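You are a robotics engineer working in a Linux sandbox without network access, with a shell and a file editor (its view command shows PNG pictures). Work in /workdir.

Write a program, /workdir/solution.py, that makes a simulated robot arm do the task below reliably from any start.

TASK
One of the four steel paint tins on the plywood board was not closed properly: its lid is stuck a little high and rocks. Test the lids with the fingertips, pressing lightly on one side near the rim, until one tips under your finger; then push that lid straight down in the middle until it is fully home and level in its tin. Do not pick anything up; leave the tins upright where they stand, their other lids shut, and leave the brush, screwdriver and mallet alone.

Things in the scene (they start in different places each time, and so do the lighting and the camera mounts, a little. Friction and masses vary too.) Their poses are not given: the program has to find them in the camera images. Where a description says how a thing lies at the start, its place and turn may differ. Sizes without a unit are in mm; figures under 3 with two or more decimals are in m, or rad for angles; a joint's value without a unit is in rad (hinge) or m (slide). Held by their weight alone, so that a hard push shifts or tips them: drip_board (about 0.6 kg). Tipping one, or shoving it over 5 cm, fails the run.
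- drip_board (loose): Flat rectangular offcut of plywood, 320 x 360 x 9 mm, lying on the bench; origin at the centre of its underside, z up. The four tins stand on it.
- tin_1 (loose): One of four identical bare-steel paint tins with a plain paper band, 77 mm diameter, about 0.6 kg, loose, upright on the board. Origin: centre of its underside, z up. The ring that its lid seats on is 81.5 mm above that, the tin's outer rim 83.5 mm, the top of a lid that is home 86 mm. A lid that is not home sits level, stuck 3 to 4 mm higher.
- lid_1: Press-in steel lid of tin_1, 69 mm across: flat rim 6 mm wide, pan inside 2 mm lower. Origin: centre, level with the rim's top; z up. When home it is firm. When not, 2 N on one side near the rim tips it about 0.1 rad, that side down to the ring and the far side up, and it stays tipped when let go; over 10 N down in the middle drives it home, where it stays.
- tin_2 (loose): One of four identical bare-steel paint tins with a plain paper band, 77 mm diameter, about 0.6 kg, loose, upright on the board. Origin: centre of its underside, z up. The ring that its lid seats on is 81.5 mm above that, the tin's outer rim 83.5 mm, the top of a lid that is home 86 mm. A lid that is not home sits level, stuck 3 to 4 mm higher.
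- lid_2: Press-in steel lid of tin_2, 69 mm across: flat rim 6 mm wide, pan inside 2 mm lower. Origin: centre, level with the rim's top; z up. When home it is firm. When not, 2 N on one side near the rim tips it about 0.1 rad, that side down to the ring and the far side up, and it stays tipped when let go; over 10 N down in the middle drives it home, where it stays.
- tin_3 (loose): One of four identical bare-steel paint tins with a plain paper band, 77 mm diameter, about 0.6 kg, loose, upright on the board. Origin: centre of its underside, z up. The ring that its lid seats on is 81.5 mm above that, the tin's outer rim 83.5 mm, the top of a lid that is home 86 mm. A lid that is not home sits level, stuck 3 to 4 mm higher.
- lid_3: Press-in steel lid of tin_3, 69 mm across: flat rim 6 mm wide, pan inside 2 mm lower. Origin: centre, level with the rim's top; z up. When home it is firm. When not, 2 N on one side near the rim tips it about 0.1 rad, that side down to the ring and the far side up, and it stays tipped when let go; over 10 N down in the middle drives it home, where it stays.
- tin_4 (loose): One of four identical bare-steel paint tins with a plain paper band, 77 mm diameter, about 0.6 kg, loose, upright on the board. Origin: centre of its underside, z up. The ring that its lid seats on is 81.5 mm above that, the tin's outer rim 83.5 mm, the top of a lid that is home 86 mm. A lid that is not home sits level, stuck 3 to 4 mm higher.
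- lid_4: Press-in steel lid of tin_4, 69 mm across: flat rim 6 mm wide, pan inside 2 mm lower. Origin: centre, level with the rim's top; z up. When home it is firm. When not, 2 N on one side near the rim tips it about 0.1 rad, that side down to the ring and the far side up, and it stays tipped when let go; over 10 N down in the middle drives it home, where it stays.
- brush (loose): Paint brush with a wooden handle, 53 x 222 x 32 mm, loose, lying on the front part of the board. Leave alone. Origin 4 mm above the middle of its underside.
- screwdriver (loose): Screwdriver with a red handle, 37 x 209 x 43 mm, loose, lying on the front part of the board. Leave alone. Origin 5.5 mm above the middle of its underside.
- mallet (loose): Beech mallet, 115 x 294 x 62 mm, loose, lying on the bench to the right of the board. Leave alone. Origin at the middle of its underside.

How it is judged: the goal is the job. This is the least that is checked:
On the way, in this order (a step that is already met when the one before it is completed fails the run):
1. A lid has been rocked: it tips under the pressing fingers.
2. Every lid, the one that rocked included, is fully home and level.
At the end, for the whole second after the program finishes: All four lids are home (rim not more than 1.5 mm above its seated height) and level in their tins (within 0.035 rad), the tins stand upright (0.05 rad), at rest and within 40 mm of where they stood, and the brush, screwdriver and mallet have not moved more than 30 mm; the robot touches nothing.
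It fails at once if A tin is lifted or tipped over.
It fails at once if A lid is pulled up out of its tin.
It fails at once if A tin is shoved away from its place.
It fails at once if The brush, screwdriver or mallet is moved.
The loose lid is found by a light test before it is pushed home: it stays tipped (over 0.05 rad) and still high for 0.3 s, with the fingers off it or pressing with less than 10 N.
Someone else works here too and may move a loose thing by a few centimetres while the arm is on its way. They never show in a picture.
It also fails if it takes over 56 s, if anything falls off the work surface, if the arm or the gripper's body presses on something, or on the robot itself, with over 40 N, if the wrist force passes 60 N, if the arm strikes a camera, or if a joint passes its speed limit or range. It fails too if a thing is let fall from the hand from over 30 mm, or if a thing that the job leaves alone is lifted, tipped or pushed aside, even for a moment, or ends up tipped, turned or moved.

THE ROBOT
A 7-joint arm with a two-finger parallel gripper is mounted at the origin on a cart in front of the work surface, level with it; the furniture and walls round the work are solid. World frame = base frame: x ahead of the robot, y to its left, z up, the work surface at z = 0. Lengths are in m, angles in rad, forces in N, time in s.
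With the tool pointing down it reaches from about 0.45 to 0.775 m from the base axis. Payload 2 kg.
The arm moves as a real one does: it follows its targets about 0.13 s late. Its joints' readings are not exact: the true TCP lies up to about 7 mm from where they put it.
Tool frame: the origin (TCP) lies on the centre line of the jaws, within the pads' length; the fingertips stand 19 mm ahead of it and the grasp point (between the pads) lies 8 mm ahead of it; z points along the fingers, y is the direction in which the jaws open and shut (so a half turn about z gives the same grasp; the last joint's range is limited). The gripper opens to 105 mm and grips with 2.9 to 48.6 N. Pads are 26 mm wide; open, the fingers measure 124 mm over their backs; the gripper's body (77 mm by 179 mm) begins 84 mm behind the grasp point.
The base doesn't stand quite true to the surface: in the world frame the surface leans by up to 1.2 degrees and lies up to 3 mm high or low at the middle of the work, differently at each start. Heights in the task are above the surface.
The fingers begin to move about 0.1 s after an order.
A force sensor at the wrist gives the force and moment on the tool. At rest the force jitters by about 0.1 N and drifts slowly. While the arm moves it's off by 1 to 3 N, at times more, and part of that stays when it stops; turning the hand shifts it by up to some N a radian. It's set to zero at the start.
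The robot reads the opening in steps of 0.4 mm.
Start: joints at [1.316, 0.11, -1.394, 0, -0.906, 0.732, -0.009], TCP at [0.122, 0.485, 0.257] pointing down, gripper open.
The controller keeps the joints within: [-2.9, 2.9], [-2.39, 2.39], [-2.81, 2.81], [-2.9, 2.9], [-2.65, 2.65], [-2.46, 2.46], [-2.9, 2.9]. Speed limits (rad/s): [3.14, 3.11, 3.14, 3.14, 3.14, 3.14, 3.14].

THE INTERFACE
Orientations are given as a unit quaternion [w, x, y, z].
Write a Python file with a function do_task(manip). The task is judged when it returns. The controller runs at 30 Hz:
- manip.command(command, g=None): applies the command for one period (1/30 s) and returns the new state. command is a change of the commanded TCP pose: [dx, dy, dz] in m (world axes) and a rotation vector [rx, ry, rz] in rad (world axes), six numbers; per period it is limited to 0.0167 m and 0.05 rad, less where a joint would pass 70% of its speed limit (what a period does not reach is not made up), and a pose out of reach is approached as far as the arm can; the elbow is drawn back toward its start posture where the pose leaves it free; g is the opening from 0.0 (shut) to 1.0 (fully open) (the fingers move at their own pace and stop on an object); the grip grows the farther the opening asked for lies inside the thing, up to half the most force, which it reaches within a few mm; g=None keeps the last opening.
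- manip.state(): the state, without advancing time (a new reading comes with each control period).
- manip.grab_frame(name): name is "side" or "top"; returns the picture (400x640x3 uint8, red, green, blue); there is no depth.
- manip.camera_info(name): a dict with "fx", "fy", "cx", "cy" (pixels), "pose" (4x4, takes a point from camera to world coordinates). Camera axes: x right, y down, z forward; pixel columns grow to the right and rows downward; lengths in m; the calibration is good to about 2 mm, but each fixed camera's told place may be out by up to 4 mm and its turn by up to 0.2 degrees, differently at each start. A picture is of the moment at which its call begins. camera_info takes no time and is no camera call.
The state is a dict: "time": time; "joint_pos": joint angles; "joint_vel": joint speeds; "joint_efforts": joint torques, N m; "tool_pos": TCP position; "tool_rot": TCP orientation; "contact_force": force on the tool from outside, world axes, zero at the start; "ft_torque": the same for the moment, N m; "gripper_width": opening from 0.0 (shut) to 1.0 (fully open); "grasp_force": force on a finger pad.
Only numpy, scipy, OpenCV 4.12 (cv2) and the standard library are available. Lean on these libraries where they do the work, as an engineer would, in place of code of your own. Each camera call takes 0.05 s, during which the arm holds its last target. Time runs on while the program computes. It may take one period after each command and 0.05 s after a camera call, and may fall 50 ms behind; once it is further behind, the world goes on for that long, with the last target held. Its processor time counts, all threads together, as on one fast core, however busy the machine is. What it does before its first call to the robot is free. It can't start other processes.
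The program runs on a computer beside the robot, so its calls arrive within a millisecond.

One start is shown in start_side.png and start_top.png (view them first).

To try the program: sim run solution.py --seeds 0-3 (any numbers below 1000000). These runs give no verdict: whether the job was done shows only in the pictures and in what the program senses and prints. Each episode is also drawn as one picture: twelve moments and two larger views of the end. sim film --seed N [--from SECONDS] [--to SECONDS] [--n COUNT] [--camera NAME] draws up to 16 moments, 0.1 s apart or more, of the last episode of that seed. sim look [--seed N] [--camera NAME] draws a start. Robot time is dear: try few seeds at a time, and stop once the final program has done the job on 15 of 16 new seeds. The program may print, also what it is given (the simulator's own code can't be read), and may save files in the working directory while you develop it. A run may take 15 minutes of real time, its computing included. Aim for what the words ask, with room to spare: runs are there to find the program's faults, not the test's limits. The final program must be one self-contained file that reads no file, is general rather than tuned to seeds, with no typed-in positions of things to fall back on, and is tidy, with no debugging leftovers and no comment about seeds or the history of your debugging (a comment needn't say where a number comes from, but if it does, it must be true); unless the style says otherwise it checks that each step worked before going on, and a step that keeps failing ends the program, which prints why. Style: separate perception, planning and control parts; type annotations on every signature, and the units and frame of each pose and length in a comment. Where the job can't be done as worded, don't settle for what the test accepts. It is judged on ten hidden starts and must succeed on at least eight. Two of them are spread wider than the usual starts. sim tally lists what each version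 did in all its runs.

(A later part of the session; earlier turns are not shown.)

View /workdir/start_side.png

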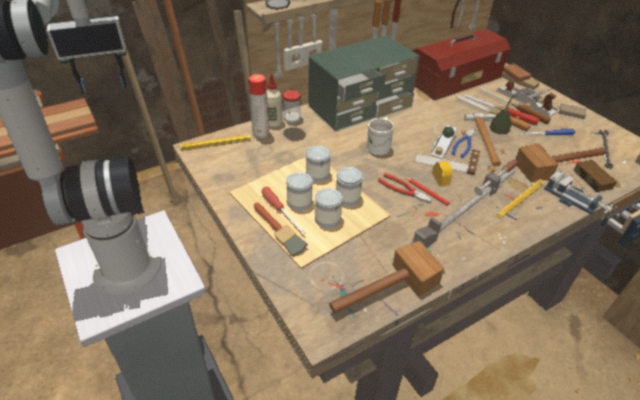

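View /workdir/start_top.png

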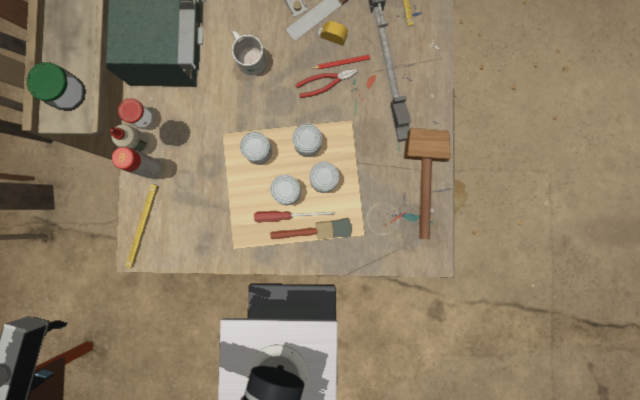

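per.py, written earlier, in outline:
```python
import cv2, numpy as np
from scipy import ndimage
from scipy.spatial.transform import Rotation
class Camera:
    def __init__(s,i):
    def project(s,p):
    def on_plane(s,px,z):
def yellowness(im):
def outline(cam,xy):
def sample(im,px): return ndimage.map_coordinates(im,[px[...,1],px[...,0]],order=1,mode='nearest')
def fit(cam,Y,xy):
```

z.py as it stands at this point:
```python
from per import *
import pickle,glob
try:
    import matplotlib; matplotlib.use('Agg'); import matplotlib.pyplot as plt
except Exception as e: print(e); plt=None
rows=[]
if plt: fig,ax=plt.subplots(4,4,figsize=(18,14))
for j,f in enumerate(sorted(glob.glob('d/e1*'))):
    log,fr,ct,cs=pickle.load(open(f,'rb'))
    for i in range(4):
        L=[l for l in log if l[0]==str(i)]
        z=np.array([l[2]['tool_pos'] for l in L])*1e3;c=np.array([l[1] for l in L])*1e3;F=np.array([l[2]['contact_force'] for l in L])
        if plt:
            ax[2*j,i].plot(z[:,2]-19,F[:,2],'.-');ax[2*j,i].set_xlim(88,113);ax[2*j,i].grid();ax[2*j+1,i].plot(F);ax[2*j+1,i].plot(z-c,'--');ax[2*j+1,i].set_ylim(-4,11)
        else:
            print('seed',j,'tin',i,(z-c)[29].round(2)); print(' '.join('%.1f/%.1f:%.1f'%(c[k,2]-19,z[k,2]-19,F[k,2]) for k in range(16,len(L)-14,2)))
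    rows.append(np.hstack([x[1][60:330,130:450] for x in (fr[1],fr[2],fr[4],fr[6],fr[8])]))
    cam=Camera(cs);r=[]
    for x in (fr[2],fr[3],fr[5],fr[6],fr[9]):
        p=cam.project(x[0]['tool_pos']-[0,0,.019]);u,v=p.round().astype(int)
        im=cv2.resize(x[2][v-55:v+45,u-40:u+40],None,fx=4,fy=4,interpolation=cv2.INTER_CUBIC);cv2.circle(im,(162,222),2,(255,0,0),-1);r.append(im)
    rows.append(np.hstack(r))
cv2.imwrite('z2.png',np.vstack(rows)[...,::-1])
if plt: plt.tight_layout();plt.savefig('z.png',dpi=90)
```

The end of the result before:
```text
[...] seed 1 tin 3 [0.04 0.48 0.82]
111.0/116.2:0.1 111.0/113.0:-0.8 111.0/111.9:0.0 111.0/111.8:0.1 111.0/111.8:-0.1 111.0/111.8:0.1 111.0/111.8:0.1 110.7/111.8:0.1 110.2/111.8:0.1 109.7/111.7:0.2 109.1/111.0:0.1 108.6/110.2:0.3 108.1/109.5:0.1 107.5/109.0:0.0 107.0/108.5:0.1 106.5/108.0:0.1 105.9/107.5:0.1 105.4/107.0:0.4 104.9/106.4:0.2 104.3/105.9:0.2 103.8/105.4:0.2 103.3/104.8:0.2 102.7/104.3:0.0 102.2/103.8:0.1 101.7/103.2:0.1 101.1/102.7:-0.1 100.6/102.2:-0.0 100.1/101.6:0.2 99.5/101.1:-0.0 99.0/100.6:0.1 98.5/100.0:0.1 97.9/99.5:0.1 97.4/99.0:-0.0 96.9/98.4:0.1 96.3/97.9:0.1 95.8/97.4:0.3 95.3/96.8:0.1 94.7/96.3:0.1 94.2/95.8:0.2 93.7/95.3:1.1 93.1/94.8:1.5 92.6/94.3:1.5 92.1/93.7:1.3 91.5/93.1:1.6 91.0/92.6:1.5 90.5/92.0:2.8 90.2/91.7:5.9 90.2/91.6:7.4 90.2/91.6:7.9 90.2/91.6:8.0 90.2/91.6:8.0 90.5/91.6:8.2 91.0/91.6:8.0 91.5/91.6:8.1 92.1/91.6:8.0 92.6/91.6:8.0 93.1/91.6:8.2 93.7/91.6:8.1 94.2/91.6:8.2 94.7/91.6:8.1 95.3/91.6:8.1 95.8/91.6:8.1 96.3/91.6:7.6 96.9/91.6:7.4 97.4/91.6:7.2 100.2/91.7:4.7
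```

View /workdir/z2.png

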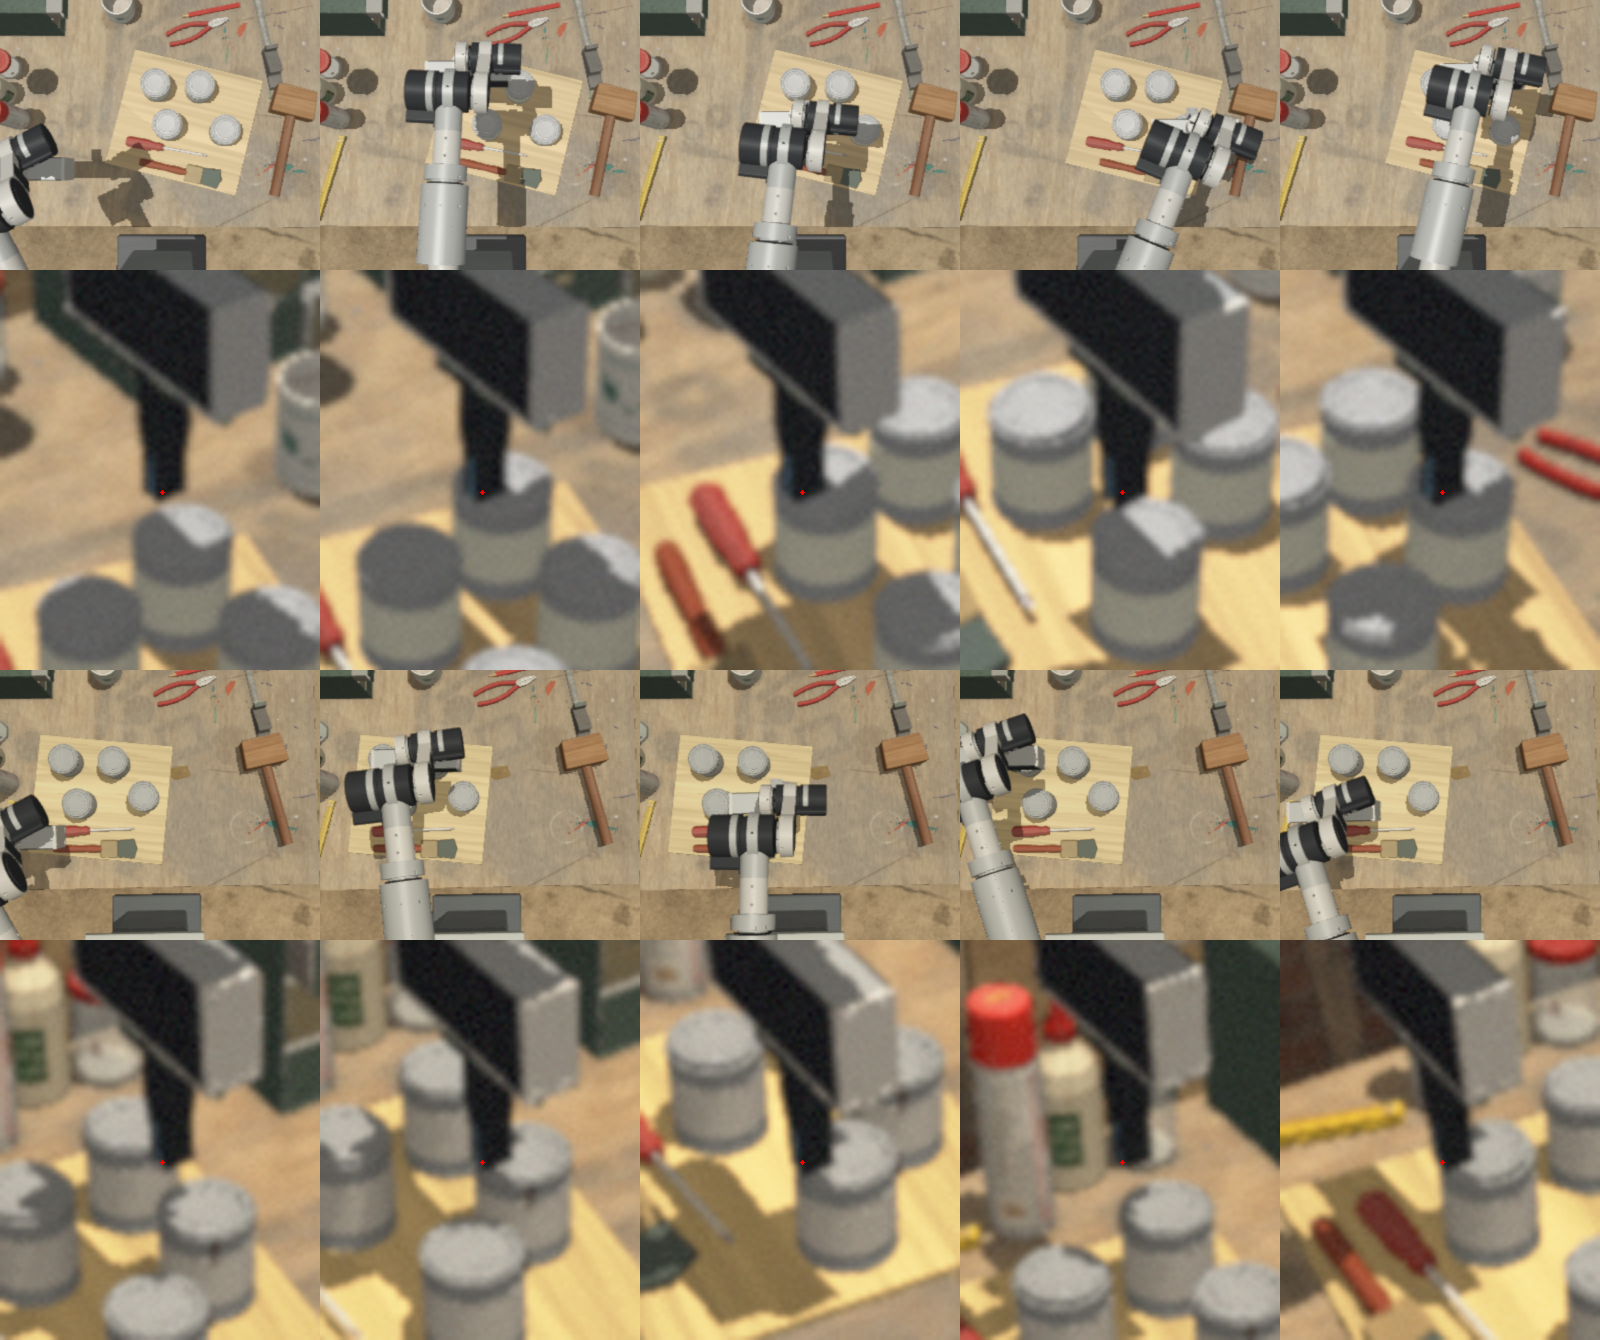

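```bash
cd /workdir; cat > z.py <<'E'
from per import *
import pickle,glob
log,fr,ct,cs=pickle.load(open(sorted(glob.glob('d/e1*'))[1],'rb'))
T,S=Camera(ct),Camera(cs)
cv2.imwrite('z.png',np.vstack([cv2.resize(x,None,fx=2,fy=2) for x in (fr[0][1],fr[7][2])])[...,::-1])
for n,px in dict(can=(112,166),glue=(102,139),cab=(181,87),mug=(232,48)).items():
    for z in (.1,.15,.2,.25):
        p=T.on_plane(np.array(px),z);print(n,p.round(3),(S.project(p)*2+[0,800]).round())
E
python3 z.py
```

View /workdir/z.png

```text
can [0.568 0.398 0.1  ] [498. 985.]
can [0.563 0.379 0.15 ] [497. 965.]
can [0.558 0.36  0.2  ] [496. 944.]
can [0.553 0.34  0.25 ] [495. 922.]
glue [0.636 0.423 0.1  ] [526. 966.]
glue [0.629 0.402 0.15 ] [525. 947.]
glue [0.621 0.382 0.2  ] [524. 927.]
glue [0.614 0.362 0.25 ] [522. 905.]
cab [0.765 0.223 0.1  ] [651. 996.]
cab [0.752 0.211 0.15 ] [648. 975.]
cab [0.74  0.198 0.2  ] [646. 954.]
cab [0.727 0.186 0.25 ] [643. 931.]
mug [0.862 0.093 0.1  ] [ 745. 1014.]
mug [0.846 0.086 0.15 ] [742. 993.]
mug [0.83  0.078 0.2  ] [738. 971.]
mug [0.813 0.071 0.25 ] [734. 947.]
```

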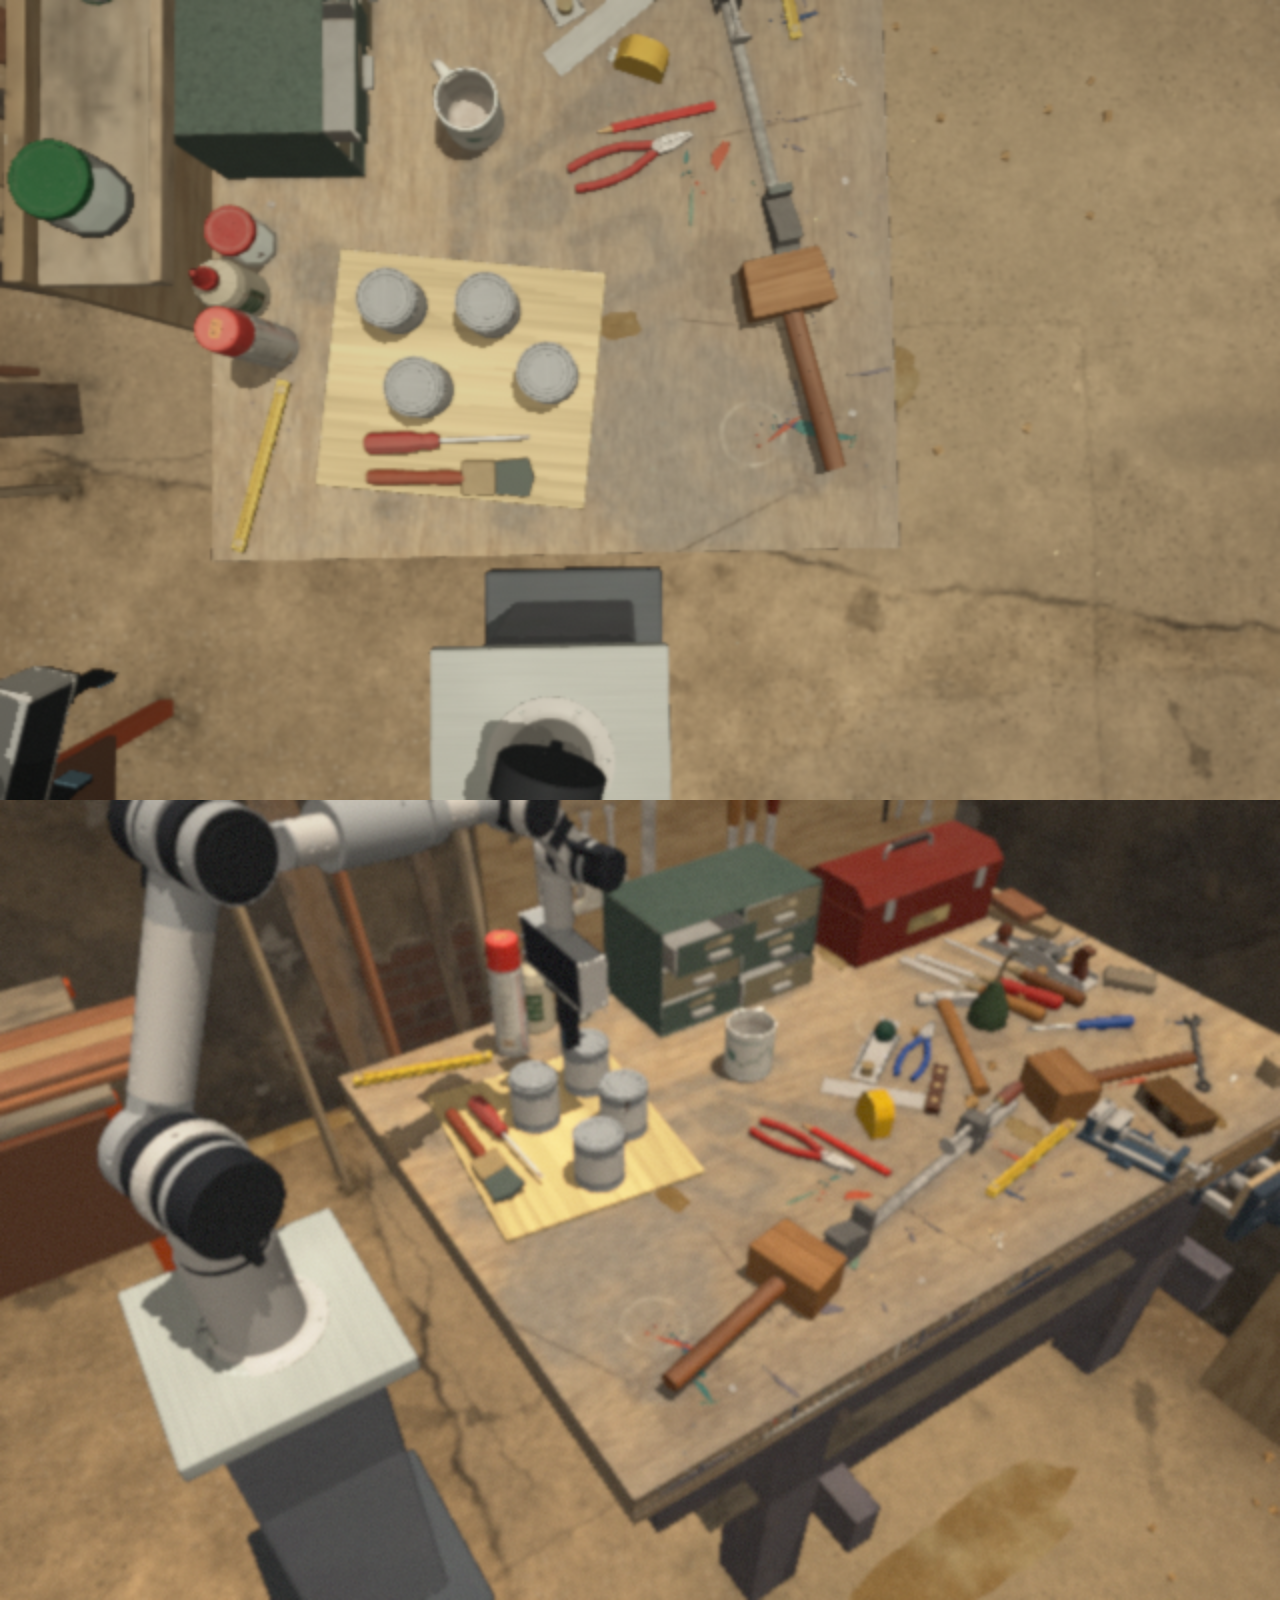

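```bash
cd /workdir; cat > solution.py <<'E'
"""Find the paint-tin lid that rocks by touch, then push it home.

Units: m, rad, N, s; image positions are pixels (column, row).
Frames: positions are in the world (robot base) frame unless a comment says
otherwise. "Arm coordinates" are that frame as the joint readings give it, and
each camera has its own version too; they differ from each other by some mm.
"""
from dataclasses import dataclass
from typing import Any, Optional

import cv2
import numpy as np
from scipy import ndimage
from scipy.optimize import linear_sum_assignment
from scipy.spatial.distance import cdist
from scipy.spatial.transform import Rotation

Array = np.ndarray

TIN_COUNT = 4
TIN_RADIUS = 0.0385             # m
BOARD_Z = 0.009                 # m, nominal world height of the board's top
TIN_TOP_Z = BOARD_Z + 0.0835    # m, nominal world height of a tin's outer rim
LID_Z = BOARD_Z + 0.086         # m, nominal world height of a lid that is home
TIP_AHEAD = 0.019               # m, TCP to fingertips along tool z


class TaskError(Exception):
    """A step could not be completed; the message says why."""


# ---------------------------------------------------------------- perception

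WORK_RANGE = (0.38, 0.82)       # m from the base axis in which tins are sought
TIP_HALF_SIZE = (0.007, 0.013)  # m, shut fingertips along world x and y
TIP_LENGTH = 0.015              # m, length of fingertip whose outline is fitted
TIN_CONTRAST = 0.1              # least step in yellowness at a tin's edge
TIP_CONTRAST = 25.0             # least step in grey level at a finger's edge

_ANGLES = np.linspace(0.0, 2.0 * np.pi, 48, endpoint=False)
CIRCLE = np.column_stack([np.cos(_ANGLES), np.sin(_ANGLES)])  # unit vectors


class Camera:
    """One fixed pinhole camera."""

    def __init__(self, manip: Any, name: str) -> None:
        info = manip.camera_info(name)
        pose = np.asarray(info["pose"])                   # camera to world, m
        self.manip, self.name = manip, name
        self.focal = np.array([info["fx"], info["fy"]])   # px
        self.centre = np.array([info["cx"], info["cy"]])  # px
        self.axes, self.origin = pose[:3, :3], pose[:3, 3]

    def grab(self) -> Array:
        """An RGB picture, as floats."""
        return self.manip.grab_frame(self.name).astype(np.float32)

    def project(self, points: Array) -> Array:
        """Pixels of world points (m)."""
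        local = (points - self.origin) @ self.axes        # m, camera frame
        return local[..., :2] / local[..., 2:] * self.focal + self.centre

    def on_plane(self, pixel: Array, z: float) -> Array:
        """World xy (m) where a pixel's ray meets world height z (m)."""
        ray = self.axes @ np.append((pixel - self.centre) / self.focal, 1.0)
        return (self.origin + ray * (z - self.origin[2]) / ray[2])[:2]


@dataclass
class Sighting:
    xy: Array       # m, world, as one camera sees it
    support: float  # share of the expected outline found in the picture


@dataclass
class Tin:
    top: Sighting   # its axis according to the top camera
    side: Sighting  # its axis according to the side camera


def yellowness(picture: Array) -> Array:
    """A colour ratio that is high on wood and low on steel, lit or shaded."""
    log = cv2.log(picture + 4.0)
    return 0.5 * (log[..., 0] + log[..., 1]) - log[..., 2]


def fit_outline(camera: Camera, image: Array, xy: Array, outline: Array,
                normals: Array, contrast: float) -> Sighting:
    """Slide an outline horizontally onto the edges of a low patch in `image`.

    xy: first guess (m, world). outline: points (m, world axes) with x and y
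    taken from xy. normals: their outward unit directions in the picture.
    """
    steps = np.linspace(-4.0, 4.0, 17)  # px along each normal, 0.5 apart
    nudge = 0.001                       # m, for the numerical derivative
    for _ in range(4):
        points = outline + np.append(xy, 0.0)  # m, world
        pixels = camera.project(points)
        at = pixels[:, None] + steps[:, None] * normals[:, None]
        profiles = ndimage.map_coordinates(image, [at[..., 1], at[..., 0]], order=1)
        inside = profiles[:, :3].mean(axis=1, keepdims=True)
        rise = profiles[:, -3:].mean(axis=1, keepdims=True) - inside
        seen = rise[:, 0] > contrast
        if seen.mean() < 0.2:
            return Sighting(xy, 0.0)
        outside = np.clip((profiles - inside) / np.maximum(rise, contrast), 0.0, 1.0)
        edges = steps[-1] + 0.25 - 0.5 * outside.sum(axis=1)  # px, outwards
        slopes = np.column_stack([
            ((camera.project(points + nudge * axis) - pixels) * normals).sum(axis=1)
            for axis in np.eye(3)[:2]])
        weights = seen.astype(float)
        for _ in range(4):
            shift = np.linalg.lstsq(slopes * weights[:, None], edges * weights, rcond=0.05)[0]
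            misfit = edges - slopes @ shift  # px
            weights = seen / np.hypot(1.0, misfit / 0.8)
        xy = xy + nudge * shift
    return Sighting(xy, float(np.mean(seen & (np.abs(misfit) < 1.2))))


def fit_tin(camera: Camera, yellow: Array, xy: Array) -> Sighting:
    """Fit the silhouette of an upright tin standing near xy (m, world)."""
    rims = np.vstack([np.column_stack([TIN_RADIUS * CIRCLE, np.full(len(CIRCLE), z)])
                      for z in (BOARD_Z, TIN_TOP_Z)])  # m, about the tin's axis
    outermost = np.argmax(CIRCLE @ camera.project(rims + np.append(xy, 0.0)).T, axis=1)
    return fit_outline(camera, yellow, xy, rims[outermost], CIRCLE, TIN_CONTRAST)


def fit_fingertips(camera: Camera, picture: Array, xy: Array, z: float) -> Sighting:
    """Fit the dark, shut fingertips, near xy and at height z (m, world)."""
    corners = np.array([[sx * TIP_HALF_SIZE[0], sy * TIP_HALF_SIZE[1], z]
                        for sx, sy in ((1, 1), (-1, 1), (-1, -1), (1, -1))])  # m, about xy
    origin = np.append(xy, 0.0)  # m, world
    pixels = camera.project(corners + origin)
    left, low, right = corners[[pixels[:, 0].argmin(), pixels[:, 1].argmax(),
                                pixels[:, 0].argmax()]]
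    up = np.array([0.0, 0.0, TIP_LENGTH])
    outline, normals = [], []
    for a, b in ((left + up, left), (left, low), (low, right), (right, right + up)):
        du, dv = camera.project(b + origin) - camera.project(a + origin)
        for share in np.linspace(0.3, 0.7, 4):
            outline.append(a + share * (b - a))
            normals.append(np.array([-dv, du]) / np.hypot(du, dv))
    grey = cv2.cvtColor(picture, cv2.COLOR_RGB2GRAY)
    return fit_outline(camera, grey, xy, np.array(outline), np.array(normals), TIP_CONTRAST)


def find_discs(top: Camera) -> list[Sighting]:
    """Tin-sized grey discs on wood within the arm's range, the clearest first."""
    yellow = yellowness(top.grab())
    radius = TIN_RADIUS * top.focal[0] / (top.origin[2] - TIN_TOP_Z)  # px
    half = int(1.4 * radius) + 1                                      # px
    distance = np.hypot(*np.mgrid[-half:half + 1, -half:half + 1]) / radius
    disc, ring = distance < 0.95, (distance > 1.1) & (distance < 1.4)
    score = cv2.filter2D(yellow, -1, ring / ring.sum() - disc / disc.sum())
    peaks = (score == cv2.dilate(score, np.ones((half, half)))) & (score > TIN_CONTRAST)
    found = []
    for row, column in np.argwhere(peaks):
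        xy = top.on_plane(np.array([column, row]), 0.5 * (BOARD_Z + TIN_TOP_Z))  # m, world
        if xy[0] > abs(xy[1]) and WORK_RANGE[0] < np.linalg.norm(xy) < WORK_RANGE[1]:
            sighting = fit_tin(top, yellow, xy)
            if sighting.support > 0.6:
                found.append((score[row, column] * sighting.support, sighting))
    return [sighting for _, sighting in sorted(found, key=lambda item: -item[0])]


def find_tins(top: Camera, side: Camera) -> list[Tin]:
    """All the tins in both views, or none if any is missing from the top one."""
    discs = find_discs(top)[:TIN_COUNT]
    if len(discs) < TIN_COUNT:
        return []
    yellow = yellowness(side.grab())
    # m, world: how far the two cameras disagree
    shift = np.median([fit_tin(side, yellow, d.xy).xy - d.xy for d in discs], axis=0)
    return [Tin(d, fit_tin(side, yellow, d.xy + shift)) for d in discs]


def still_in_place(side: Camera, picture: Array, tin: Tin) -> bool:
    """Whether a side picture shows the tin within 4 mm of where it was found."""
    now = fit_tin(side, yellowness(picture), tin.side.xy)
    return bool(now.support >= 0.6 * tin.side.support
                and np.linalg.norm(now.xy - tin.side.xy) < 0.004)


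@dataclass
class Touch:
    """The record of one downward press."""

    xy: Array       # m, arm coordinates of the fingertips
    heights: Array  # m, arm coordinates of the fingertips, one per period
    forces: Array   # N, upwards on the fingertips, one per period

    def height_at(self, force: float) -> float:
        """Height (m, arm coordinates) at which the load last rose past `force` (N)."""
        below = np.flatnonzero(self.forces < force)
        pair = slice(below[-1], below[-1] + 2) if len(below) else slice(0, 1)
        return float(np.interp(force, self.forces[pair], self.heights[pair]))

    def travel(self, low: float, high: float) -> float:
        """How far (m) the fingertips sank between two loads (N)."""
        return self.height_at(low) - self.height_at(high)


# ------------------------------------------------------------------ planning

RIM_OFFSET = 0.029       # m, from a lid's middle to the fingertips' in a test
CONTACT_FORCE = 0.7      # N, the fingers are on a lid
TEST_FORCE = 3.5         # N, tips a loose lid without driving it home
PUSH_FORCE = 24.0        # N, drives a lid home
ROCK_TRAVEL = 0.0013     # m, a lid that gives more than this in a test has tipped
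HOME_TOLERANCE = 0.0018  # m, on rim heights; leaves room for the bench's lean
AIM_TOLERANCE = 0.008    # m, a test further off its spot than this is repeated
MAX_CORRECTION = 0.020   # m, largest credible gap between top camera and arm


def test_order(tins: list[Tin], start: Array) -> list[int]:
    """Tin indices, always going on to the nearest, from start (xy, m, world)."""
    left, order = list(range(len(tins))), []
    while left:
        gaps = [np.linalg.norm(tins[i].top.xy - start) for i in left]  # m
        order.append(left.pop(int(np.argmin(gaps))))
        start = tins[order[-1]].top.xy
    return order


def inner_rim(tins: list[Tin], index: int) -> Array:
    """Offset (xy, m, world axes) from a lid's middle to its test spot.

    It lies along the pads' width, so that they straddle the rim, and towards
    the other tins, which keeps the hand over the board.
    """
    middle = np.mean([tin.top.xy[1] for tin in tins])  # m, world y
    return np.array([0.0, np.copysign(RIM_OFFSET, middle - tins[index].top.xy[1])])


def keep_numbering(old: list[Tin], new: list[Tin]) -> list[Tin]:
    """The newly found tins, in the order of the old ones."""
    cost = cdist([t.top.xy for t in old], [t.top.xy for t in new], "sqeuclidean")
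    return [new[i] for i in linear_sum_assignment(cost)[1]]


def rocked(touch: Touch) -> bool:
    """Whether the lid gave way under a light press."""
    return touch.travel(CONTACT_FORCE, TEST_FORCE) > ROCK_TRAVEL


def is_seated(touch: Touch, seat_z: float) -> bool:
    """Whether a rim was firm and down at seat_z (m, arm coordinates)."""
    return not rocked(touch) and touch.height_at(TEST_FORCE) < seat_z + HOME_TOLERANCE


# ------------------------------------------------------------------- control

RATE = 30.0              # Hz
TRAVEL_SPEED = 0.42      # m/s, peak
TRAVEL_ACCEL = 1.5       # m/s^2, peak
TURN_SPEED = 1.0         # rad/s, peak
SEEK_SPEED = 0.007       # m/s, going down to a lid
CREEP_SPEED = 0.004      # m/s, once on it
BUMP_FORCE = 15.0        # N, extra load that stops a free move
# Tool to world: fingers down and jaws along x, so the hand is narrow along y.
HAND_DOWN = Rotation.from_matrix([[0, -1, 0], [-1, 0, 0], [0, 0, -1]])


class Arm:
    """Moves the shut fingertips, pointing down. Positions: m, arm coordinates."""

    def __init__(self, manip: Any) -> None:
        self.manip = manip
        self.state = manip.state()

    @property
    def tip(self) -> Array:
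        """Fingertip position (m, arm coordinates)."""
        return np.asarray(self.state["tool_pos"]) - [0.0, 0.0, TIP_AHEAD]

    @property
    def force(self) -> Array:
        """Force on the tool (N, world axes)."""
        return np.asarray(self.state["contact_force"])

    def step(self, shift: Array, turn: Optional[Array] = None) -> None:
        """Move the target by shift (m) and turn (rad), world axes, for one period."""
        command = np.concatenate([shift, np.zeros(3) if turn is None else turn])
        self.state = self.manip.command(command, 0.0)

    def hold(self, seconds: float) -> float:
        """Keep the target still; returns the mean upward force (N)."""
        forces = []
        for _ in range(round(seconds * RATE)):
            self.step(np.zeros(3))
            forces.append(self.force[2])
        return float(np.mean(forces))

    def move(self, xy: Array, z: float) -> None:
        """Go to xy, z (m, arm coordinates) on a smooth arc round the base."""
        start, goal = self.tip, np.append(xy, z)
        now = Rotation.from_quat(np.roll(self.state["tool_rot"], -1))  # tool to world
        turn = (HAND_DOWN * now.inv()).as_rotvec()                     # rad, world axes
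        length = 1.15 * np.linalg.norm(goal - start)                   # m, allows for the arc
        # A minimum-jerk move peaks at speed 1.88 L/T and acceleration 5.77 L/T^2.
        seconds = max(1.88 * length / TRAVEL_SPEED, np.sqrt(5.77 * length / TRAVEL_ACCEL),
                      1.88 * np.linalg.norm(turn) / TURN_SPEED)
        phase = np.linspace(0.0, 1.0, int(seconds * RATE) + 2)
        share = phase ** 3 * (10.0 - 15.0 * phase + 6.0 * phase ** 2)
        a, b = (np.array([np.hypot(p[0], p[1]), np.arctan2(p[1], p[0]), p[2]])
                for p in (start, goal))
        radius, bearing, height = (a + share[:, None] * (b - a)).T     # m, rad, m
        path = np.column_stack([radius * np.cos(bearing), radius * np.sin(bearing), height])
        limit = np.linalg.norm(self.force) + BUMP_FORCE
        for shift, part in zip(np.diff(path, axis=0), np.diff(share)):
            self.step(shift, part * turn)
            if np.linalg.norm(self.force) > limit:
                raise TaskError("the hand met something on its way")
        self.hold(0.2)

    def reach(self, xy: Array, z: float) -> None:
        """Go to within 3 mm of xy, z (m, arm coordinates)."""
        for _ in range(3):
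            self.move(xy, z)
            if np.linalg.norm(self.tip - np.append(xy, z)) < 0.003:
                return
        raise TaskError(f"the arm cannot reach {np.round(np.append(xy, z), 3)}")

    def press(self, force: float, floor_z: float) -> Optional[Touch]:
        """Go straight down until the load is `force` (N).

        Returns None if nothing bears that load above floor_z (m, arm coordinates).
        """
        zero = self.hold(0.2)
        heights, forces = [self.tip[2]], [0.0]
        deadline = self.state["time"] + 9.0
        while self.tip[2] > floor_z and self.state["time"] < deadline:
            speed = CREEP_SPEED if forces[-1] > CONTACT_FORCE else SEEK_SPEED
            self.step(np.array([0.0, 0.0, -speed / RATE]))
            heights.append(self.tip[2])
            forces.append(self.force[2] - zero)
            if forces[-1] >= force:
                # The target leads the arm by about 1 mm; taking that back limits overshoot.
                self.step(np.array([0.0, 0.0, 0.001]))
                return Touch(self.tip[:2], np.array(heights), np.array(forces))
        return None


# ------------------------------------------------------------------ sequence

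# Fingertip places, m, arm coordinates.
CLEAR_Z = 0.24                     # above the things on the bench
HOVER_Z = LID_Z + 0.045            # between tins; leaves them in the side view
ASIDE_XY = np.array([0.30, 0.38])  # out of the top camera's view of the board
TIME_LIMIT = 56.0                  # s
PRESS_TIME = 6.0                   # s, kept free for a press and the retreat from it


class Job:
    """Tests the lids in turn and closes the one that rocks."""

    def __init__(self, manip: Any) -> None:
        self.arm = Arm(manip)
        self.top, self.side = Camera(manip, "top"), Camera(manip, "side")
        self.correction = np.zeros(2)       # m, from top-camera xy to arm coordinates
        self.rim_z: dict[int, float] = {}   # m, arm coordinates: rims felt, by tin
        self.tins = self.survey()

    def survey(self) -> list[Tin]:
        """Locate the tins; the arm must be clear of the board."""
        for _ in range(3):
            tins = find_tins(self.top, self.side)
            if tins:
                return tins
            self.arm.hold(0.3)
        raise TaskError("the top camera does not show four tins")

    def look_again(self) -> None:
        """Swing the arm aside and locate the tins afresh."""
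        print("A tin is not where it was expected: looking again.")
        self.arm.move(self.arm.tip[:2], CLEAR_Z)
        self.arm.move(ASIDE_XY, CLEAR_Z)
        self.tins = keep_numbering(self.tins, self.survey())

    def aim(self, index: int, offset: Array) -> Array:
        """Arm xy (m) of the spot at offset (m, world axes) from a lid's middle."""
        return self.tins[index].top.xy + self.correction + offset

    def hover(self, index: int, offset: Array) -> None:
        """Stop above a spot (see aim), having seen that the tin is still there."""
        for _ in range(3):
            if self.arm.tip[2] > 0.5 * (HOVER_Z + CLEAR_Z):
                self.arm.move(self.aim(index, offset), CLEAR_Z)
            self.arm.reach(self.aim(index, offset), HOVER_Z)
            if self.arm.state["time"] > TIME_LIMIT - PRESS_TIME:
                raise TaskError("there is no time left for another press")
            if still_in_place(self.side, self.side.grab(), self.tins[index]):
                return
            self.look_again()
        raise TaskError("the side camera cannot confirm the tin under the hand")

    def search_range(self, index: int) -> tuple[float, float]:
        """Upper and lower height (m, arm coordinates) between which to feel for a lid."""
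        if index in self.rim_z:
            return self.rim_z[index] + 0.010, self.rim_z[index] - 0.008
        if self.rim_z:
            felt = float(np.mean(list(self.rim_z.values())))
            return felt + 0.013, felt - 0.012
        return LID_Z + 0.018, LID_Z - 0.018

    def calibrate(self, index: int, picture: Array) -> None:
        """Correct the aim from a side picture of the fingers above a lid just felt.

        The touch gives the fingertips' height over the lid, so one view places
        them relative to the tin, free of the camera's and the arm's own errors.
        """
        tin, tip = self.tins[index], self.arm.tip
        to_side = tin.side.xy - tin.top.xy  # m, from top-camera to side-camera xy
        seen = fit_fingertips(self.side, picture, tip[:2] - self.correction + to_side,
                              LID_Z + tip[2] - self.rim_z[index])
        correction = tip[:2] - (seen.xy - to_side)
        if (seen.support > 0.8 and tin.side.support > 0.35
                and np.linalg.norm(correction) < MAX_CORRECTION):
            self.correction = correction

    def test_rim(self, index: int, offset: Array) -> Touch:
        """Press lightly at offset (m, world axes) from a lid's middle and let go."""
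        for _ in range(3):
            self.hover(index, offset)
            upper, lower = self.search_range(index)
            self.arm.reach(self.aim(index, offset), upper)
            touch = self.arm.press(TEST_FORCE, lower)
            self.arm.move(self.arm.tip[:2], HOVER_Z)
            self.arm.hold(0.1)
            picture = self.side.grab()
            if touch is not None and still_in_place(self.side, picture, self.tins[index]):
                self.rim_z[index] = touch.height_at(TEST_FORCE)
                self.calibrate(index, picture)
            else:
                self.look_again()
            if touch is not None:
                miss = np.linalg.norm(touch.xy - self.aim(index, offset))  # m
                if rocked(touch) or miss < AIM_TOLERANCE:
                    return touch
        raise TaskError("the fingers keep missing the rim of a lid")

    def push_middle(self, index: int) -> None:
        """Push a lid straight down in the middle and let go."""
        middle = np.zeros(2)  # m, offset from the lid's middle
        for _ in range(2):
            self.hover(index, middle)
            upper, lower = self.search_range(index)
            self.arm.reach(self.aim(index, middle), upper)
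            touch = self.arm.press(PUSH_FORCE, lower)
            self.arm.hold(0.3)
            self.arm.move(self.arm.tip[:2], HOVER_Z)
            if touch is not None:
                return
            self.look_again()
        raise TaskError("the push does not come up against the lid")

    def find_loose_lid(self) -> tuple[int, Array, Touch]:
        """The tin whose lid tips, the offset pressed (m, world axes) and that touch."""
        for sign in (1.0, -1.0):  # a lid that is down on one side rocks from the other
            for index in test_order(self.tins, self.arm.tip[:2]):
                offset = sign * inner_rim(self.tins, index)
                touch = self.test_rim(index, offset)
                give = touch.travel(CONTACT_FORCE, TEST_FORCE)  # m
                print(f"Lid at {np.round(self.tins[index].top.xy, 3)} gave "
                      f"{1000 * give:.1f} mm: {'it rocks' if rocked(touch) else 'firm'}.")
                if rocked(touch):
                    return index, offset, touch
        raise TaskError("no lid rocked on either side")

    def close_lid(self, index: int, offset: Array, seat_z: float) -> None:
        """Push a tipped lid home and feel that both its sides are down and firm.

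        offset (m, world axes) is the side that the test tipped down to the ring
        and seat_z (m, arm coordinates) the height at which it stopped.
        """
        for _ in range(3):
            self.push_middle(index)
            if all(is_seated(self.test_rim(index, spot), seat_z) for spot in (-offset, offset)):
                return
            print("The lid is not home yet.")
        raise TaskError("the lid will not go home")

    def run(self) -> None:
        """Do the whole job; the hand ends clear of the tins whatever happens."""
        try:
            index, offset, touch = self.find_loose_lid()
            self.close_lid(index, offset, touch.height_at(TEST_FORCE))
        finally:
            self.arm.move(self.arm.tip[:2], CLEAR_Z)


def do_task(manip: Any) -> None:
    """Entry point."""
    try:
        Job(manip).run()
    except TaskError as error:
        print(f"Stopped: {error}.")
    else:
        print("Done: the lid is home, level and firm.")
E
cat > dbg.txt <<'E'

import pickle,time
_do=do_task;_LOG=[];_PIC=[]
_p=Arm.press;_s=Arm.step;_c=Job.calibrate;_sp=still_in_place;_ff=fit_fingertips;_ft=find_tins
_pk=[0,0]
def _step(s,*a):
    _s(s,*a);_pk[0]=max(_pk[0],s.force[2]-_pk[1])
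def _press(s,f,z):
    pk=_pk[0];_pk[:]=0,s.force[2]
    t=_p(s,f,z);_LOG.append(t)
    if t: print(' t%.1f F%.0f xy%s start %.1f z %.2f give %.2f sink %.2f prevpeak %.1f'%(s.state['time'],f,(t.xy*1e3).round(1),t.heights[0]*1e3,t.height_at(f)*1e3,t.travel(.7,3.5)*1e3,t.travel(3.5,f)*1e3,pk))
    else: print(' MISS')
    return t
def _cal(j,i,p):
    _c(j,i,p);print('      corr',(j.correction*1e3).round(1),'sup',_PIC[-1][-1])
def fit_fingertips(c,p,xy,z):
    r=_ff(c,p,xy,z);_PIC.append((p.astype(np.uint8),xy,z,r.xy,r.support));return r
def still_in_place(c,p,t):
    n=fit_tin(c,yellowness(p),t.side.xy);d=np.linalg.norm(n.xy-t.side.xy)*1e3
    if d>1.5 or n.support<.8*t.side.support: print('      chk %.1f %.2f/%.2f'%(d,n.support,t.side.support))
    return _sp(c,p,t)
def find_tins(a,b):
    r=_ft(a,b);print(' '.join('%s%s %.2f/%.2f;'%((t.top.xy*1e3).round(),((t.side.xy-t.top.xy)*1e3).round(),t.top.support,t.side.support) for t in r));return r
Arm.press=_press;Arm.step=_step;Job.calibrate=_cal
def do_task(m):
    _do(m)
    pickle.dump(([(t.heights,t.forces) for t in _LOG if t],_PIC,m.camera_info('side')),open('d/r_%d.pkl'%time.time_ns(),'wb'))
E
cat solution.py dbg.txt > dev.py; sim run dev.py --seeds 1-4
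```

```text
seed 1: ran (24.52 s)
  peaks (forces smoothed over 0.04 s; joint_speed as a share of its limit): {'wrist_N': 26.3, 'joint_speed': 0.29}
  printed:
    [602.  73.][  2. -10.] 1.00/0.54; [512.  -3.][ 5. -8.] 1.00/0.77; [610. 198.][  3. -12.] 1.00/0.75; [496. 165.][ 4. -8.] 0.96/0.90;
          chk 2.0 0.77/0.90
     t8.1 F4 xy[495.7 135.7] start 111.4 z 91.45 give 3.58 sink 0.00 prevpeak 2.8
          corr [-1.8 -6.5] sup 1.0
    Lid at [0.496 0.165] gave 3.6 mm: it rocks.
     t13.6 F24 xy[496.2 158.1] start 100.8 z 88.85 give 0.26 sink 4.56 prevpeak 4.6
     t17.6 F4 xy[495.2 187.8] start 100.7 z 91.04 give 0.25 sink 0.00 prevpeak 25.5
          corr [-1.9 -3.1] sup 1.0
          chk 2.1 0.73/0.90
     t21.5 F4 xy[494.3 132.1] start 100.0 z 91.20 give 0.27 sink 0.00 prevpeak 5.4
          chk 2.0 0.69/0.90
          corr [-2.  -5.9] sup 1.0
    Done: the lid is home, level and firm.
seed 2: ran (25.12 s)
  peaks (forces smoothed over 0.04 s; joint_speed as a share of its limit): {'wrist_N': 25.97, 'joint_speed': 0.29}
  printed:
    [ 545. -217.][-1.  6.] 0.98/0.77; [540.   3.][ 3. 12.] 1.00/0.73; [ 601. -106.][-0.  6.] 1.00/0.69; [ 495. -120.][-2.  6.] 1.00/0.52;
     t8.7 F4 xy[539.  -26.2] start 111.3 z 92.32 give 3.44 sink 0.00 prevpeak 1.8
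          corr [-0.8  4.7] sup 1.0
    Lid at [0.54  0.003] gave 3.4 mm: it rocks.
     t14.2 F24 xy[538.2   7.9] start 102.0 z 90.15 give 1.12 sink 4.83 prevpeak 4.9
          chk 2.0 0.73/0.73
     t18.1 F4 xy[538.6  36.4] start 101.2 z 92.68 give 0.13 sink 0.00 prevpeak 25.0
          chk 2.0 0.73/0.73
          corr [-4.1 -0.3] sup 1.0
          chk 2.3 0.65/0.73
     t22.1 F4 xy[535.5 -25.8] start 101.8 z 91.91 give 0.25 sink 0.00 prevpeak 5.0
          chk 2.2 0.62/0.73
          corr [0.7 2.9] sup 1.0
    Done: the lid is home, level and firm.
seed 3: ran (26.28 s)
  peaks (forces smoothed over 0.04 s; joint_speed as a share of its limit): {'wrist_N': 1.57, 'joint_speed': 0.3}
  printed:
    [ 586. -162.][-2. -1.] 1.00/0.65; [583. -33.][-1. -1.] 1.00/0.67; [492. -99.][ 2. -1.] 1.00/0.77; [ 474. -250.][ 1. -0.] 1.00/0.75;
          chk 4.3 0.65/0.77
    A tin is not where it was expected: looking again.
    [ 586. -162.][-2. -1.] 1.00/0.65; [583. -33.][-1. -1.] 1.00/0.67; [492. -99.][ 2. -1.] 1.00/0.77; [ 474. -250.][ 1. -0.] 1.00/0.77;
          chk 4.3 0.65/0.77
    A tin is not where it was expected: looking again.
    [ 586. -162.][-2. -1.] 1.00/0.65; [583. -33.][-1. -1.] 1.00/0.69; [492. -99.][ 2. -1.] 1.00/0.77; [ 474. -250.][ 1. -1.] 1.00/0.77;
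          chk 4.4 0.65/0.77
    A tin is not where it was expected: looking again.
    [ 586. -162.][-2. -1.] 1.00/0.69; [583. -33.][-1. -1.] 1.00/0.67; [492. -99.][ 2. -1.] 1.00/0.75; [ 474. -250.][ 1. -0.] 1.00/0.77;
    Stopped: the side camera cannot confirm the tin under the hand.
seed 4: ran (13.1 s)
  peaks (forces smoothed over 0.04 s; joint_speed as a share of its limit): {'wrist_N': 5.25, 'joint_speed': 0.32}
  printed:
    [579.  22.][ 1. -2.] 1.00/0.83; [ 505. -117.][3. 1.] 1.00/0.92; [ 612. -108.][2. 1.] 1.00/0.92; [686.   3.][ 1. -3.] 0.92/0.75;
     t8.4 F4 xy[578.7  -7.2] start 111.3 z 92.89 give 0.29 sink 0.00 prevpeak 1.4
          corr [0.3 1.1] sup 1.0
    Lid at [0.579 0.022] gave 0.3 mm: firm.
    Stopped: the arm cannot reach [ 0.686 -0.025  0.14 ].
seed 1 drawn, picture: /workdir/pics/film_7_1.png
seed 2 drawn, picture: /workdir/pics/film_7_2.png
seed 3 drawn, picture: /workdir/pics/film_7_3.png
seed 4 drawn, picture: /workdir/pics/film_7_4.png
4 run
```

```bash
cd /workdir; cat > z.py <<'E'
from solution import *
import pickle,glob
class M:
    def __init__(s,i): s.i=i
    def camera_info(s,n): return s.i
r=[]
for f in sorted(glob.glob('d/r_*')):
    T,P,ci=pickle.load(open(f,'rb'));cam=Camera(M(ci),'s')
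    for p,xy0,z,xy,sup in P:
        u,v=cam.project(np.r_[xy,z]).round().astype(int);k=7
        c=p[v-18:v+54,u-27:u+27]
        im=cv2.resize(c,None,fx=k,fy=k,interpolation=cv2.INTER_CUBIC);im=(255*(im/255)**.7).astype(np.uint8)
        for sx in(1,-1):
            for sy in(1,-1):
                for h in (0,.015):
                    q=(cam.project(np.r_[xy+[sx*.007,sy*.013],z+h])-[u-27,v-18]+.5)*k;cv2.circle(im,tuple(q.astype(int).tolist()),1,(255,0,0),-1)
        y=cv2.applyColorMap(np.clip((yellowness(c.astype(np.float32))+.1)*340,0,255).astype(np.uint8),cv2.COLORMAP_TURBO)[...,::-1]
        r.append(np.vstack([im,cv2.resize(y,None,fx=k,fy=k,interpolation=0)]))
    if len(T)>1: print(' '.join('%.1f:%.1f'%(h*1e3,f) for h,f in list(zip(*T[1]))[20::2]))
cv2.imwrite('z.png',np.hstack([r[i] for i in(0,1,3,4,5)])[...,::-1])
E
python3 z.py; sim film --seed 3 --from 4 --to 5.5 --n 4 --camera side
```

View /workdir/z.png

View /workdir/pics/film_7_3.png

```text
98.2:0.0 97.4:0.3 96.7:-0.3 96.0:0.1 95.5:-0.1 95.0:-0.1 94.5:-0.3 94.0:-0.1 93.6:1.3 93.4:3.8 93.3:4.7 93.0:5.9 92.8:6.3 92.7:6.9 92.5:8.2 92.4:8.2 92.1:8.0 91.9:8.1 91.6:8.3 91.3:8.1 91.1:8.2 90.8:8.4 90.5:8.4 90.3:8.5 90.0:8.4 89.7:8.7 89.5:9.8 89.4:10.9 89.3:11.6 89.2:12.2 89.0:13.0 88.9:15.1 88.9:16.1 88.9:17.8 88.9:19.2 88.9:20.8 88.9:22.3 88.9:23.8
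98.1:-0.2 97.6:0.1 97.1:0.2 96.6:0.1 96.2:0.4 95.8:2.3 95.6:3.1 95.4:3.4 95.0:3.5 94.7:3.8 94.4:4.2 94.2:5.7 94.1:7.2 94.0:8.2 93.9:8.3 93.7:8.4 93.4:8.4 93.1:8.6 92.9:8.8 92.7:9.0 92.4:9.3 92.2:9.1 91.9:9.3 91.6:9.2 91.4:9.3 91.1:9.3 90.9:9.7 90.7:10.3 90.5:11.2 90.3:12.5 90.3:13.6 90.2:15.1 90.2:16.7 90.2:18.0 90.2:19.5 90.2:21.2 90.2:22.7 90.1:24.2
picture: /workdir/pics/part_0_3.png
```

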